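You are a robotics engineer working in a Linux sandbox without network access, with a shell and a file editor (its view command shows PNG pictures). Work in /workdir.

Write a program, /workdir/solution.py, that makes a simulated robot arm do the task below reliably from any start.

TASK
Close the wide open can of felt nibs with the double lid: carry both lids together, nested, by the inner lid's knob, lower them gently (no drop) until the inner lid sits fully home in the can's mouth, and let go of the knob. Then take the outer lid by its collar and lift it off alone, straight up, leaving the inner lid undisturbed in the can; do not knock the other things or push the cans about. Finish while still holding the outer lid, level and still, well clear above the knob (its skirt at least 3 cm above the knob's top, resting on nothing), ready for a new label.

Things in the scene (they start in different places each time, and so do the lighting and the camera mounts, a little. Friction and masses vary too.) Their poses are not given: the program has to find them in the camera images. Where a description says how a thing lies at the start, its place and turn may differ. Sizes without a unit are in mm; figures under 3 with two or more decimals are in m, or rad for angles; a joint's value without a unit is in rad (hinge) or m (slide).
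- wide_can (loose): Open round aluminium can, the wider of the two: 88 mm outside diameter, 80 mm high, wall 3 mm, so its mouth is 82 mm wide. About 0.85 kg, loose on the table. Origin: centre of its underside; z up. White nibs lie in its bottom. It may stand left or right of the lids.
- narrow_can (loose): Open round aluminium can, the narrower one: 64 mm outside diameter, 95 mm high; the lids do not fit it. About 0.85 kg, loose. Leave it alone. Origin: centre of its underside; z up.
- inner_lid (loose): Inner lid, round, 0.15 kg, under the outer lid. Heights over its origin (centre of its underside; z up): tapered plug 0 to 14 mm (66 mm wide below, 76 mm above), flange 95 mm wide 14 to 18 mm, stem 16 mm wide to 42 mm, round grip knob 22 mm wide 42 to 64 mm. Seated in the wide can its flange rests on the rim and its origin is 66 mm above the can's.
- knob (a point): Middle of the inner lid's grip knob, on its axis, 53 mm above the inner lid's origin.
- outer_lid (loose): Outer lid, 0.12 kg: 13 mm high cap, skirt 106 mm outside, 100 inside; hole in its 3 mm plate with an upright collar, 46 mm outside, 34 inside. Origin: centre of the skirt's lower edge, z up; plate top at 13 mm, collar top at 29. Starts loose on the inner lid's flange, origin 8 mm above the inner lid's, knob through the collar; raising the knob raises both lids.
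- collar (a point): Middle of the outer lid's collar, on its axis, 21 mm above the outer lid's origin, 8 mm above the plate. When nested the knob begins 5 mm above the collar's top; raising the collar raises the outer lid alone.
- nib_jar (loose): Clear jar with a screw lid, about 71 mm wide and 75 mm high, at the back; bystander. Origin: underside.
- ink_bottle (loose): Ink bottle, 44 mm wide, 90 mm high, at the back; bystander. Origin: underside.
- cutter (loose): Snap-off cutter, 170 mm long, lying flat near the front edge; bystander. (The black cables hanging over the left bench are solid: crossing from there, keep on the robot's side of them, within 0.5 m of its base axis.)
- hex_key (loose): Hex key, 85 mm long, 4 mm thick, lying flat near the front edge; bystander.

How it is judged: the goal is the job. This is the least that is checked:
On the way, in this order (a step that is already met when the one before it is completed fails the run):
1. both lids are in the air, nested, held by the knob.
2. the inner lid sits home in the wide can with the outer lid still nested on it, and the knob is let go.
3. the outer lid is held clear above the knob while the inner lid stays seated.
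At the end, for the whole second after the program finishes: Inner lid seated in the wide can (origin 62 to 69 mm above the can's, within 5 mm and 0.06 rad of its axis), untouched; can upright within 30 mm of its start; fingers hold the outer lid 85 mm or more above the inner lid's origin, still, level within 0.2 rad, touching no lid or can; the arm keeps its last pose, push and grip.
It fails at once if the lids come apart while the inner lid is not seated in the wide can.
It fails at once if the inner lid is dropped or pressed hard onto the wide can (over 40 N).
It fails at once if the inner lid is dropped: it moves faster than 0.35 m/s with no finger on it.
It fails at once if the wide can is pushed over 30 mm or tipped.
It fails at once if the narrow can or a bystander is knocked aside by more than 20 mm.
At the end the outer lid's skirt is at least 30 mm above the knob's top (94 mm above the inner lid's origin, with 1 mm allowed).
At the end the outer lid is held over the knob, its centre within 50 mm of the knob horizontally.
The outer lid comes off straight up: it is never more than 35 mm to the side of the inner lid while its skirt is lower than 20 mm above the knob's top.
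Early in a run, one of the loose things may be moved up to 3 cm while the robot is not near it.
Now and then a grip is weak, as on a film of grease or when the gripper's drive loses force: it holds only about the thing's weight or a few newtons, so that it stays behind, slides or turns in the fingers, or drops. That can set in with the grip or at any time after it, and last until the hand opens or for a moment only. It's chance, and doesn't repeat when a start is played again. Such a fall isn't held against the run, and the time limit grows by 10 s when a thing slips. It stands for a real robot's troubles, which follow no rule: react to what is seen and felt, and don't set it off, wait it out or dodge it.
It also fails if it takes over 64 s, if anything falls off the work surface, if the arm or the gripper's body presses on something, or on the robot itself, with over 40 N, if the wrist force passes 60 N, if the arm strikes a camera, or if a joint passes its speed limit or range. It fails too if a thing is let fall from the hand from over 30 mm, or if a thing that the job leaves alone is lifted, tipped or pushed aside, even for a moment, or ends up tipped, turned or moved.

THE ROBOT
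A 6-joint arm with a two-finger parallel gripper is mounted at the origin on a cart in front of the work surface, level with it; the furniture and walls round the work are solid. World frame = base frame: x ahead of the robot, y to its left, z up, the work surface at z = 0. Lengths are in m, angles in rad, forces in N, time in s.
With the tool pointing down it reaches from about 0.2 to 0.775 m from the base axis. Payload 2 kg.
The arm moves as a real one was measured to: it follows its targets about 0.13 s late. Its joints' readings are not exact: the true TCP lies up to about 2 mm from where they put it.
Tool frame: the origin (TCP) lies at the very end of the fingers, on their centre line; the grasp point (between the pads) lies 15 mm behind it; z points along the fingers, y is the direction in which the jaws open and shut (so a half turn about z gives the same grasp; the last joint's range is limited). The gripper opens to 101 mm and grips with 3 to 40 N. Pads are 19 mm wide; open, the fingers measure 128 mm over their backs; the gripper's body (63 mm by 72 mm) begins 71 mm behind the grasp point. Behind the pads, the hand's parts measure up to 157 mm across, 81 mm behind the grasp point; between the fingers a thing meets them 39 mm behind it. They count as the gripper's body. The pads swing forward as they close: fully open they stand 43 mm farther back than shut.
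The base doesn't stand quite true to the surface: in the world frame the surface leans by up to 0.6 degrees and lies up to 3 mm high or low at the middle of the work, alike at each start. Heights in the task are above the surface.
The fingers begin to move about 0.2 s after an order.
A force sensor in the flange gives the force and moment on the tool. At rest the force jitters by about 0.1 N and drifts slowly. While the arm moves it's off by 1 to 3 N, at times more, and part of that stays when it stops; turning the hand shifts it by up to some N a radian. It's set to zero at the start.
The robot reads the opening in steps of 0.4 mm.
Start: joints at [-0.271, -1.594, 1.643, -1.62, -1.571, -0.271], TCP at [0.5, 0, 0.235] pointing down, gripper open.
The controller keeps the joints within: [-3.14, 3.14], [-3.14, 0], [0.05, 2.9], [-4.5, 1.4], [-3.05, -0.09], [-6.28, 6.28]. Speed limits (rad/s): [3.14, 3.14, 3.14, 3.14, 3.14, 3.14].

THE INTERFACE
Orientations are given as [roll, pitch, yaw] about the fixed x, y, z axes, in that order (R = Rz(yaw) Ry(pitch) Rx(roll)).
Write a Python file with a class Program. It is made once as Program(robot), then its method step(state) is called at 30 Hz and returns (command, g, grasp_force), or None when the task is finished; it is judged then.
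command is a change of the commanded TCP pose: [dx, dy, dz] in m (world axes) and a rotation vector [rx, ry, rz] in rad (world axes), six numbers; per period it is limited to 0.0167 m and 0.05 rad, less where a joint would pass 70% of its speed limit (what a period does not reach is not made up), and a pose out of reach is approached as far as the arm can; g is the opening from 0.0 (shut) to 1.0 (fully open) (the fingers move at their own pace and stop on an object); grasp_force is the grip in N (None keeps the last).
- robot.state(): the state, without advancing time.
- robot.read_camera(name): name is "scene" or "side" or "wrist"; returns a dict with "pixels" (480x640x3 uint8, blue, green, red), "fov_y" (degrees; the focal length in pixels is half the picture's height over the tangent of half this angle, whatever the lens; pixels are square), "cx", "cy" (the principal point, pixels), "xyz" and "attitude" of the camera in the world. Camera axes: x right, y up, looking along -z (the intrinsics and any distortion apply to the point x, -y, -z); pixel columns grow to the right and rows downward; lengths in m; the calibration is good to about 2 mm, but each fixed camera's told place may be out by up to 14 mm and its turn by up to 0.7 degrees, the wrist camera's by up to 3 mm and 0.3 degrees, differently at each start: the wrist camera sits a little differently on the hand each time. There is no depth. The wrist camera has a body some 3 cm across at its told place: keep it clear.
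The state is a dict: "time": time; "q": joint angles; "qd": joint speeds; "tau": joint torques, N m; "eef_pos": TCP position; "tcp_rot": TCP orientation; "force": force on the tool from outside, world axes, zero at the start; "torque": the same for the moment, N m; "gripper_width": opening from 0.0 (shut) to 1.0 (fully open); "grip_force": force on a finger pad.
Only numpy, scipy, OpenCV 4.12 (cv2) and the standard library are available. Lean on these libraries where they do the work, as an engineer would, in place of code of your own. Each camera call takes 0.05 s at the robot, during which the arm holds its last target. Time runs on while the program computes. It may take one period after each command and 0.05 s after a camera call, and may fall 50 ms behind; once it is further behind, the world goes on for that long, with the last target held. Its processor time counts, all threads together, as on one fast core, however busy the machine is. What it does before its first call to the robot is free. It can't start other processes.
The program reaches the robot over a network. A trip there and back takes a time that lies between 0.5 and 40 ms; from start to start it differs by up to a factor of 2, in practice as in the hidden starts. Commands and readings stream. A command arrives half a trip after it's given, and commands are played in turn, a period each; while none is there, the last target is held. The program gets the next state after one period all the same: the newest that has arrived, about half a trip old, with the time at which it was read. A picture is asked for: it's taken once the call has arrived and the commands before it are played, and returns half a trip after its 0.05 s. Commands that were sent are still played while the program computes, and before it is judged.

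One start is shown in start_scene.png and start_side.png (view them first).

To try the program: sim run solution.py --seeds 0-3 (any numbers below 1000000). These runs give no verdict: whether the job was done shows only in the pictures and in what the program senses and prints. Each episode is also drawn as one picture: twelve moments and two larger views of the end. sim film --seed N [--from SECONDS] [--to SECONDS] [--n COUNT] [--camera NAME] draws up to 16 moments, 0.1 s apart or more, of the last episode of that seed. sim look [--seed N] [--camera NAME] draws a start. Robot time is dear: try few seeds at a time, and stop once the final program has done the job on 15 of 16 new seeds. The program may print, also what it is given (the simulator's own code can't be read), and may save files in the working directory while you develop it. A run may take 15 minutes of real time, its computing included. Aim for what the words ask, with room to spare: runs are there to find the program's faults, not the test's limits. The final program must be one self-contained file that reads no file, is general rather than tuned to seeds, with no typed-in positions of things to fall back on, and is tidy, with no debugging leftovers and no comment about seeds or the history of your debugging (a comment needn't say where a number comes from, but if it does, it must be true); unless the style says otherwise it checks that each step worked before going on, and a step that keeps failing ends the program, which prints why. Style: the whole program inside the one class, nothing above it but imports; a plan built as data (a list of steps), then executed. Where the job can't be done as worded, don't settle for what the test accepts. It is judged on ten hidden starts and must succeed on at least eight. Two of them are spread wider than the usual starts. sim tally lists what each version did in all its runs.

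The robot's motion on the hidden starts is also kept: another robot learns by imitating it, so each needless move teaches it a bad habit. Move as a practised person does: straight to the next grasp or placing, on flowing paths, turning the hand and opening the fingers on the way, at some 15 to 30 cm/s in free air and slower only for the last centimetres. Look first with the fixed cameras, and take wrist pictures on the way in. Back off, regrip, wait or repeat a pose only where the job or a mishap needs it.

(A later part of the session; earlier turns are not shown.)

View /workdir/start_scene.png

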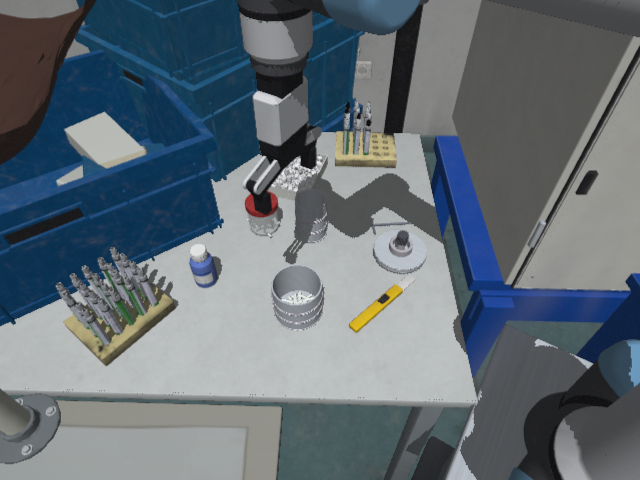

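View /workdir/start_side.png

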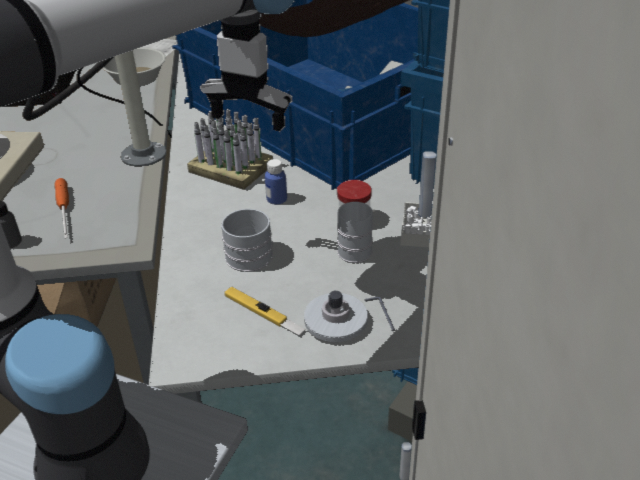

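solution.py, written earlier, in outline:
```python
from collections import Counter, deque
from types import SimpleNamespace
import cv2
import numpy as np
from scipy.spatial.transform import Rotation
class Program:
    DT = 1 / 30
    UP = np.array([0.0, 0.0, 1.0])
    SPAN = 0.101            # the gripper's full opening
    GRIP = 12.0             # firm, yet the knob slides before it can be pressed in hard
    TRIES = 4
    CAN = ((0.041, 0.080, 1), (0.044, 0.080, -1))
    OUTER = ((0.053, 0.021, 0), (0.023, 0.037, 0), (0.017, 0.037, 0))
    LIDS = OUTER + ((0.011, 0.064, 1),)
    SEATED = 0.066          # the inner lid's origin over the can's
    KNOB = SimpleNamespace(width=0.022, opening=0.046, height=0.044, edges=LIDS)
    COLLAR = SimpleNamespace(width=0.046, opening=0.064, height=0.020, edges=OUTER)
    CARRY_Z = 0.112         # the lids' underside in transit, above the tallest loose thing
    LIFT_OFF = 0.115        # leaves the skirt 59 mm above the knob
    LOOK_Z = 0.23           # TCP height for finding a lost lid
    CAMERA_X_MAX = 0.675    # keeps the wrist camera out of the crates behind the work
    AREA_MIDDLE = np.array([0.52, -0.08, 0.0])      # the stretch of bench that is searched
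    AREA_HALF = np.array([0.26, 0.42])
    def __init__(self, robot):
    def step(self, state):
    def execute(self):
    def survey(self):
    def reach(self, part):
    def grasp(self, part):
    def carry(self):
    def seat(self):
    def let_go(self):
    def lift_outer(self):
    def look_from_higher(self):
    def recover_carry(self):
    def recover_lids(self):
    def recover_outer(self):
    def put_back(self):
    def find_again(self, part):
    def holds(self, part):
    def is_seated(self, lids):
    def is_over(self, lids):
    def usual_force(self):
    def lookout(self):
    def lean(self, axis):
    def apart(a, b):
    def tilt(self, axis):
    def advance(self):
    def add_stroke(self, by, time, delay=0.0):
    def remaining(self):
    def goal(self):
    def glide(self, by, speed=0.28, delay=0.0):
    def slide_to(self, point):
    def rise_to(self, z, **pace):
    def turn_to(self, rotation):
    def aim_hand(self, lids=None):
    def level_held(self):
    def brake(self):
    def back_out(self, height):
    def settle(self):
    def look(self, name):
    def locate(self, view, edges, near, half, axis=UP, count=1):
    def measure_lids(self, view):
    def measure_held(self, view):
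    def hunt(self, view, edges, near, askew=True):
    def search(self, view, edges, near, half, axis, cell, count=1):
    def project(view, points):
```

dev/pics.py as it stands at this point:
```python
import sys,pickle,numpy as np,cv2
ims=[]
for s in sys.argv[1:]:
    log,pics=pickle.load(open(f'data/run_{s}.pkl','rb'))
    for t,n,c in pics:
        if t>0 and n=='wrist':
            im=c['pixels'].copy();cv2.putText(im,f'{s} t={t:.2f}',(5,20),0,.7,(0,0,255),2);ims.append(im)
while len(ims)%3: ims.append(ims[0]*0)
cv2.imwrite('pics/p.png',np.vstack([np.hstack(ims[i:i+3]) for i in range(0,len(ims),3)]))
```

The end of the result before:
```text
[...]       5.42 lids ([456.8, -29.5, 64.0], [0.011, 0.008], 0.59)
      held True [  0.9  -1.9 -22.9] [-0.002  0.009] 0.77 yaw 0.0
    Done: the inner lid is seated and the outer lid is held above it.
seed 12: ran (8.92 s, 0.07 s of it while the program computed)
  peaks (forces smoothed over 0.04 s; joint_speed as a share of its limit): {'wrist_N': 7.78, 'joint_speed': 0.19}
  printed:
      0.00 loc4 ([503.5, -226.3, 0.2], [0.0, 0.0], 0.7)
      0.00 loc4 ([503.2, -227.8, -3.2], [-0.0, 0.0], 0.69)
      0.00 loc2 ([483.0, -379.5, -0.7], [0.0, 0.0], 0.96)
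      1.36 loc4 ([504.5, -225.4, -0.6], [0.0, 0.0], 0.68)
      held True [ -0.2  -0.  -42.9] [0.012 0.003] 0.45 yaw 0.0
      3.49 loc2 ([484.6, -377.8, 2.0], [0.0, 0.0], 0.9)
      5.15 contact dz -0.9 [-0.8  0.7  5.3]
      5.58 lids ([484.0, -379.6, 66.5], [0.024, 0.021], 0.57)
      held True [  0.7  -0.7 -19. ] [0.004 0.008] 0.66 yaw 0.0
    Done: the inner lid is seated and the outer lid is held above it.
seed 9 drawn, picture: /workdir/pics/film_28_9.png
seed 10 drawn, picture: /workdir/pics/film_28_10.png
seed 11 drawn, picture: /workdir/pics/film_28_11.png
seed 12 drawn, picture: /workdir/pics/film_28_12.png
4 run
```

```bash
cd /workdir; cat > dev/pk.py <<'E'
import sys,pickle,numpy as np,cv2
ims=[]
for a in sys.argv[1:]:
    s,k=a.split(':')
    log,pics=pickle.load(open(f'data/run_{s}.pkl','rb'))
    t,n,c=[p for p in pics if p[1]=='wrist'][int(k)]
    im=c['pixels'].copy();cv2.putText(im,f'{s} t={t:.2f}',(5,20),0,.7,(0,0,255),2);ims.append(im)
while len(ims)%3: ims.append(ims[0]*0)
cv2.imwrite('pics/p.png',np.vstack([np.hstack(ims[i:i+3]) for i in range(0,len(ims),3)]))
E
python3 dev/pk.py 9:2 5:2 10:2 3:3 10:3 12:0 2:1 11:2 12:3; sim tally
```

View /workdir/pics/p.png

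View /workdir/pics/film_28_12.png

View /workdir/pics/film_24_2.png

```text
version 1, dev/cap.py: 2 runs, on seeds 0-1; peak wrist force 0 N, highest fall 0 mm, largest shift of a thing to be left alone 0 mm
version 2, dev/cap.py: 16 runs, on seeds 0-15; peak wrist force 0 N, highest fall 0 mm, largest shift of a thing to be left alone 0 mm
version 3, dev/logged.py: 2 runs, on seeds 0-1; peak wrist force 18 N, highest fall 1 mm, largest shift of a thing to be left alone 0 mm
version 4, dev/logged.py: 8 runs, on seeds 2-5,9-12; peak wrist force 17 N, highest fall 1 mm, largest shift of a thing to be left alone 3 mm
The program as it stands hasn't run.
```

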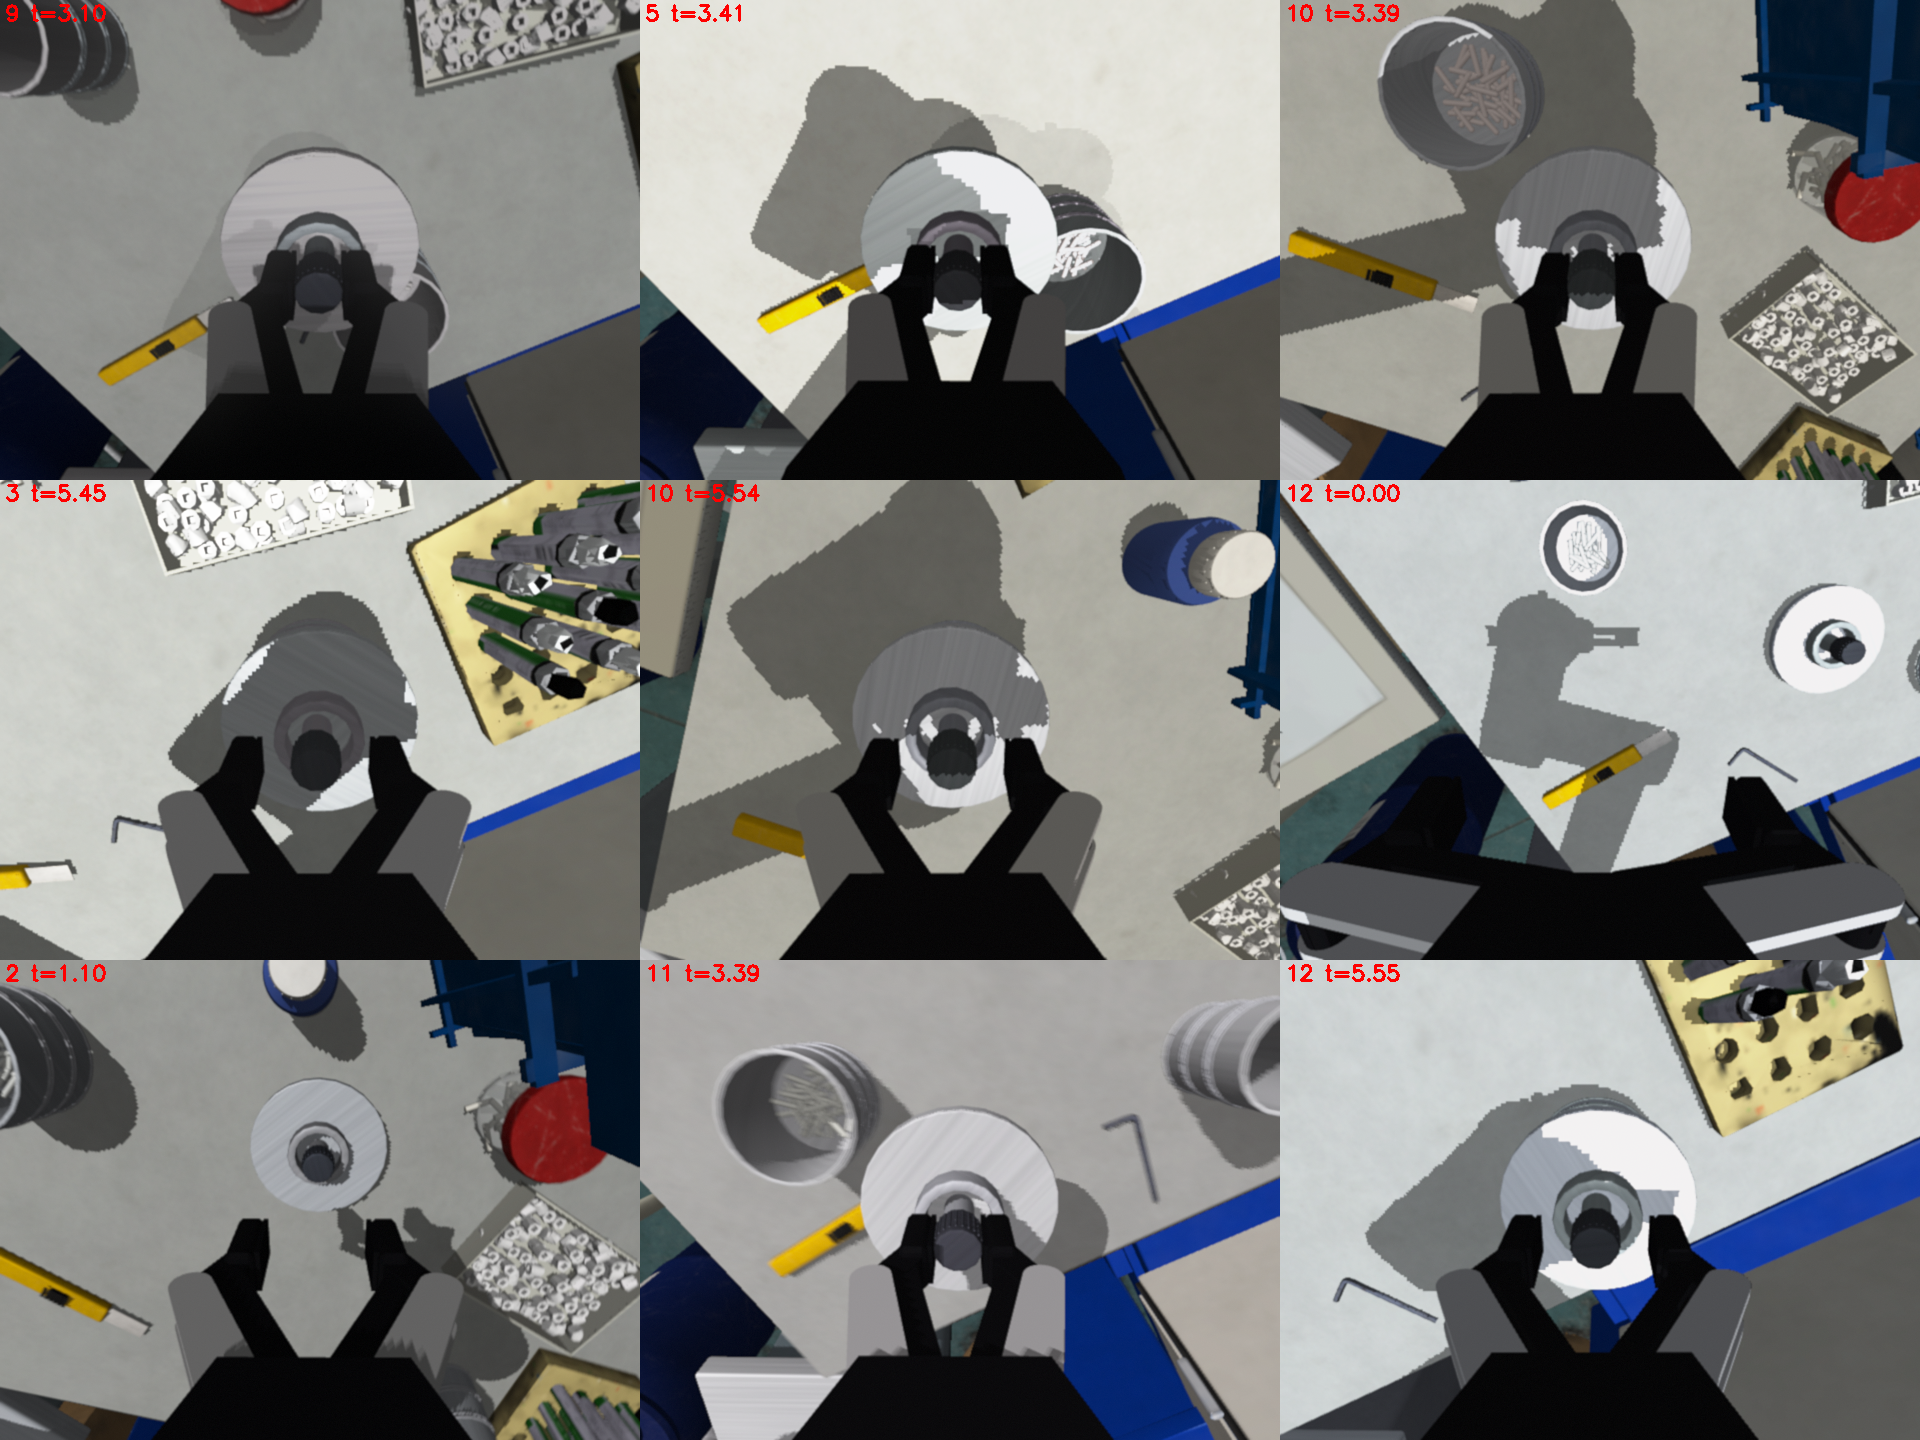

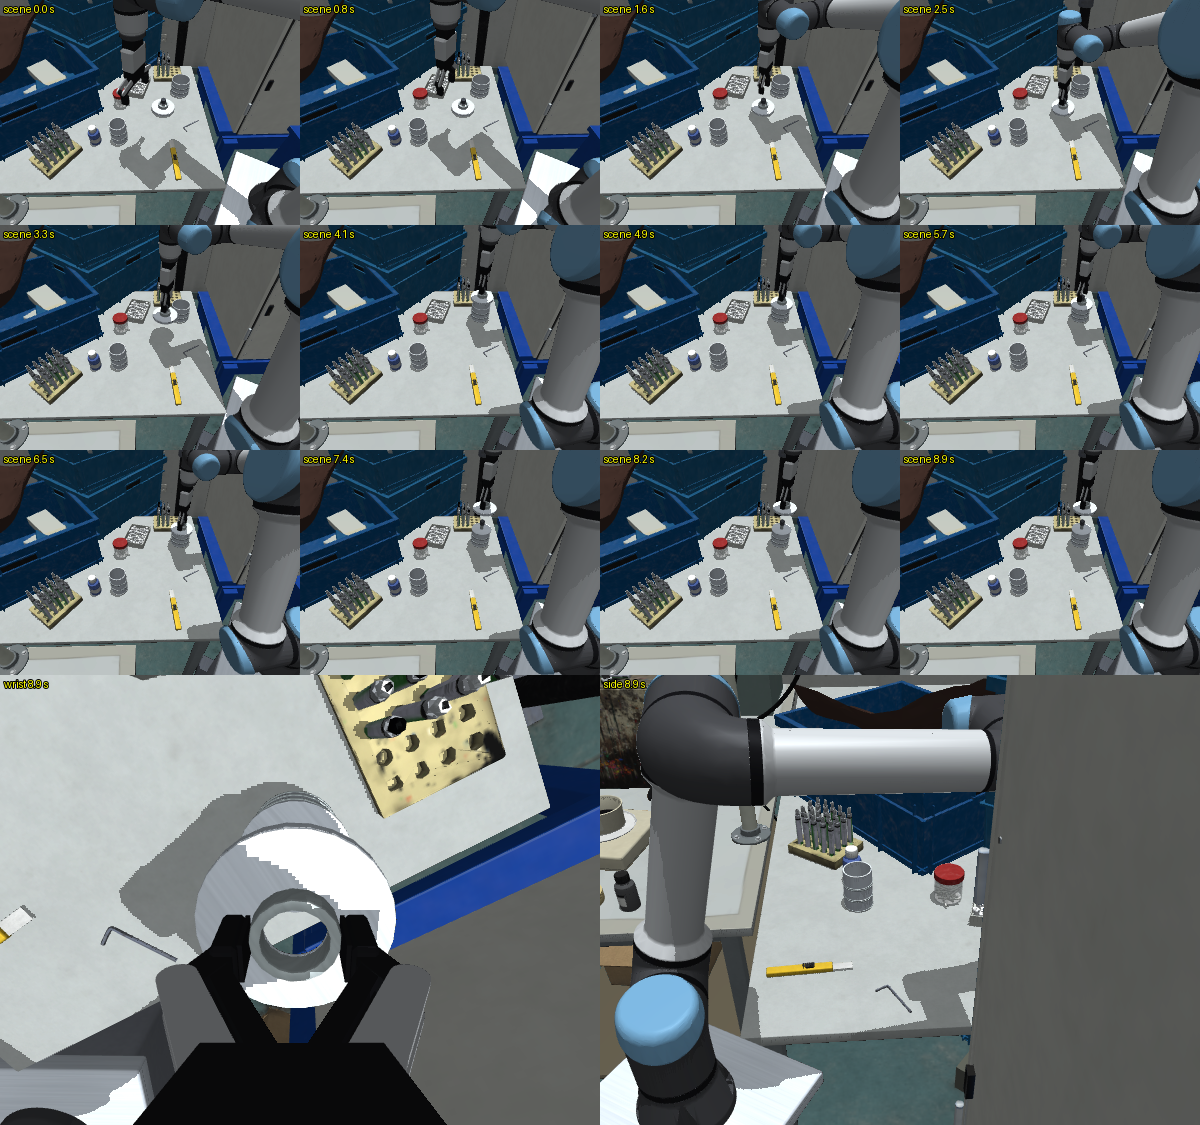

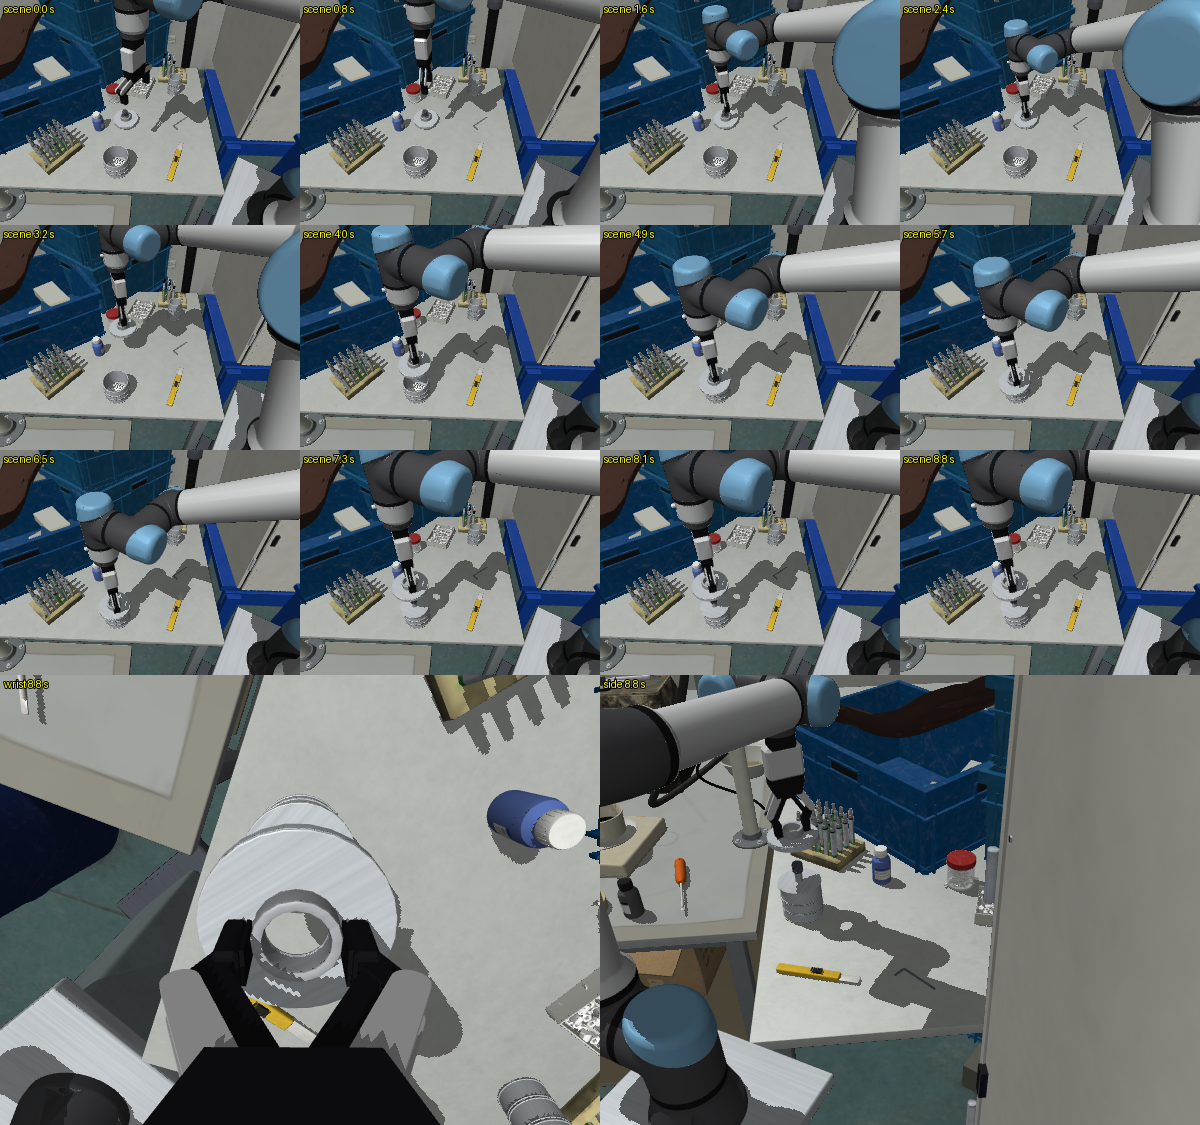

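```bash
cd /workdir; cat > dev/lag.py <<'E'
import sys,pickle,numpy as np,cv2;sys.path.insert(0,'.')
from solution import Program
np.set_printoptions(precision=1,suppress=True,floatmode='fixed')
class R:
    def read_camera(s,n): return s.d[n]
r=R();p=Program(r)
for s in sys.argv[1:]:
    log,pics=pickle.load(open(f'data/run_{s}.pkl','rb'))
    T=np.array([l[0]['time'] for l in log]);X=np.array([l[0]['eef_pos'] for l in log]);can=X[-1]*[1,1,0]
    print('seed',s,'scene mean',pics[0][2]['pixels'].mean().round())
    for t,n,c in [q for q in pics if q[1]=='wrist'][:3]:
        r.d={'wrist':c};v=p.look('wrist');i=np.searchsorted(T,t)+1;vel=(X[i+1]-X[i])/(T[i+1]-T[i])
        f=p.locate(v,p.CAN,can,.04,count=3)
        h=cv2.cvtColor(c['pixels'],cv2.COLOR_BGR2HSV);m=cv2.inRange(h,(18,190,70),(30,255,255));m=cv2.morphologyEx(m,cv2.MORPH_OPEN,np.ones((3,3)))
        y,x=np.nonzero(m);cu=None
        if len(x)>300:
            H=np.linalg.inv(v.matrix@np.array([[1,0,0],[0,1,0],[0,0,.004],[0,0,1]]));w=np.c_[x,y,x*0+1]@H.T;w=w[:,:2]/w[:,2:]*1e3;cu=np.r_[np.percentile(w[:,1],[.5,99.5]),np.percentile(w[:,0],[.5,99.5])]
        print(f'  {t:.2f} v',vel*1e3,'can',f.pos*1e3,round(f.match,2),'cutter',cu)
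E
python3 dev/lag.py 0 1 2 3 4 5 9 10 11 12
python3 - <<'E'
import pickle,cv2,numpy as np
o=[]
for s,k,x,y in((11,0,290,140),(11,2,65,65),(12,2,420,110)):
    c=[p for p in pickle.load(open(f'/workdir/data/run_{s}.pkl','rb'))[1] if p[1]=='wrist'][k][2]
    o.append(cv2.resize(c['pixels'][y:y+180,x:x+180],(630,630),interpolation=cv2.INTER_CUBIC))
cv2.imwrite('/workdir/pics/z.png',np.hstack(o))
E
```

View /workdir/pics/z.png

```text
seed 0 scene mean 118.0
  0.00 v [ 0.1  0.2 -0.1] can [620.3   8.2  -1.0] 0.58 cutter [-53.1  66.7 347.0 414.1]
  0.73 v [   4.8  -60.3 -220.3] can [620.1   8.7  -0.8] 0.51 cutter [-53.3   3.9 371.7 415.1]
  2.39 v [-0.1  0.0 -0.0] can [619.6   9.1  -0.3] 0.29 cutter [-53.3  72.1 339.1 403.1]
seed 1 scene mean 114.0
  0.00 v [ 0.0 -0.3  0.4] can [ 537.5 -246.9   -0.2] 0.5 cutter [-33.8  94.2 382.8 410.4]
  0.71 v [  51.4  -88.4 -219.6] can [ 537.4 -245.9    0.5] 0.53 cutter [-33.2  11.8 387.9 412.3]
  2.36 v [-0.1 -0.0 -0.0] can [ 556.7 -219.5    0.4] 0.06 cutter [ 24.8 100.1 375.4 407.7]
seed 2 scene mean 114.0
  0.00 v [0.2 0.0 0.2] can [509.5 119.4  -3.0] 0.95 cutter [-60.2  66.2 314.6 356.5]
  1.10 v [  13.2   -9.9 -216.8] can [527.4 107.3  -1.1] 0.25 cutter [-59.7  45.7 320.0 357.3]
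  3.52 v [-126.4  223.7    0.6] can [510.0 120.4  -2.2] 0.85 cutter [-59.7  67.2 313.8 355.5]
seed 3 scene mean 107.0
  0.00 v [-0.2 -0.3 -0.2] can [ 588.6 -377.0    0.0] 0.0 cutter [-71.2  57.0 337.3 368.5]
  0.73 v [  67.3 -122.5 -224.5] can [ 588.4 -295.3   -0.0] 0.01 cutter [-69.6 -11.3 343.4 370.1]
  3.26 v [   0.4 -256.9   -0.6] can [ 547.7 -333.3    0.2] 0.88 cutter [-66.3  63.6 336.1 369.7]
seed 4 scene mean 116.0
  0.00 v [-0.0 -0.1 -0.3] can [558.7 142.1  -4.6] 0.93 cutter [-49.3  76.8 340.1 371.1]
  0.75 v [  26.5   -6.2 -215.1] can [558.2 142.8  -3.8] 0.8 cutter [-32.3   9.4 356.0 370.2]
  2.88 v [ -7.6 225.6   4.8] can [558.0 142.6  -3.7] 0.93 cutter [ 18.4  56.7 338.6 365.6]
seed 5 scene mean 116.0
  0.00 v [0.2 0.1 0.2] can [ 423.6 -248.1   -1.5] 0.95 cutter [-78.8  37.9 327.5 399.3]
  0.82 v [  20.5  -12.4 -218.1] can [ 423.9 -246.4   -0.4] 0.66 cutter [-70.0  -2.5 348.9 398.6]
  3.41 v [-123.3 -221.1   -0.2] can [ 425.2 -246.8   -0.5] 0.57 cutter [-71.0  39.9 328.0 397.9]
seed 9 scene mean 123.0
  0.00 v [-0.3  0.1 -0.1] can [ 460.3 -225.2    0.4] 0.96 cutter [-57.1  54.5 328.9 403.0]
  1.01 v [  58.4 -150.9 -222.4] can [ 461.2 -223.6    0.4] 0.43 cutter [  8.7  56.7 329.1 373.1]
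  3.10 v [-147.5  -95.1   26.3] can [ 459.3 -224.2   -0.2] 0.4 cutter [-56.0  57.8 328.1 406.9]
seed 10 scene mean 122.0
  0.00 v [-0.1 -0.3 -0.2] can [575.9  55.8  -3.3] 0.93 cutter [-49.4  65.4 344.5 421.3]
  1.20 v [  23.3  -26.4 -219.5] can [575.7  55.6  -1.2] 0.32 cutter [-50.6  23.1 367.1 422.5]
  3.39 v [-62.8 242.3   1.9] can [574.6  55.4  -2.6] 0.7 cutter [-50.8  65.1 340.9 420.7]
seed 11 scene mean 103.0
  0.00 v [ 0.3 -0.4  0.6] can [454.8 -34.2  -1.4] 1.0 cutter [-78.9  34.4 288.1 369.8]
  1.20 v [ -64.5 -119.5 -215.0] can [455.7 -33.5  -3.0] 0.76 cutter [-78.7  31.7 292.2 370.2]
  3.39 v [ 66.0 228.4   5.0] can [456.9 -29.1  -2.7] 0.75 cutter [-52.1  37.4 290.9 359.9]
seed 12 scene mean 105.0
  0.00 v [ 0.2 -0.4  0.4] can [ 449.5 -420.1    0.0] 0.0 cutter [-47.1  65.8 295.6 377.7]
  1.32 v [  -2.9 -123.9 -210.2] can [ 484.0 -377.9    2.1] 0.79 cutter [-43.1  72.3 293.5 377.4]
  3.46 v [ -32.0 -220.3    6.1] can [ 484.6 -377.8    2.0] 0.89 cutter [-42.5  58.3 300.2 378.0]
```

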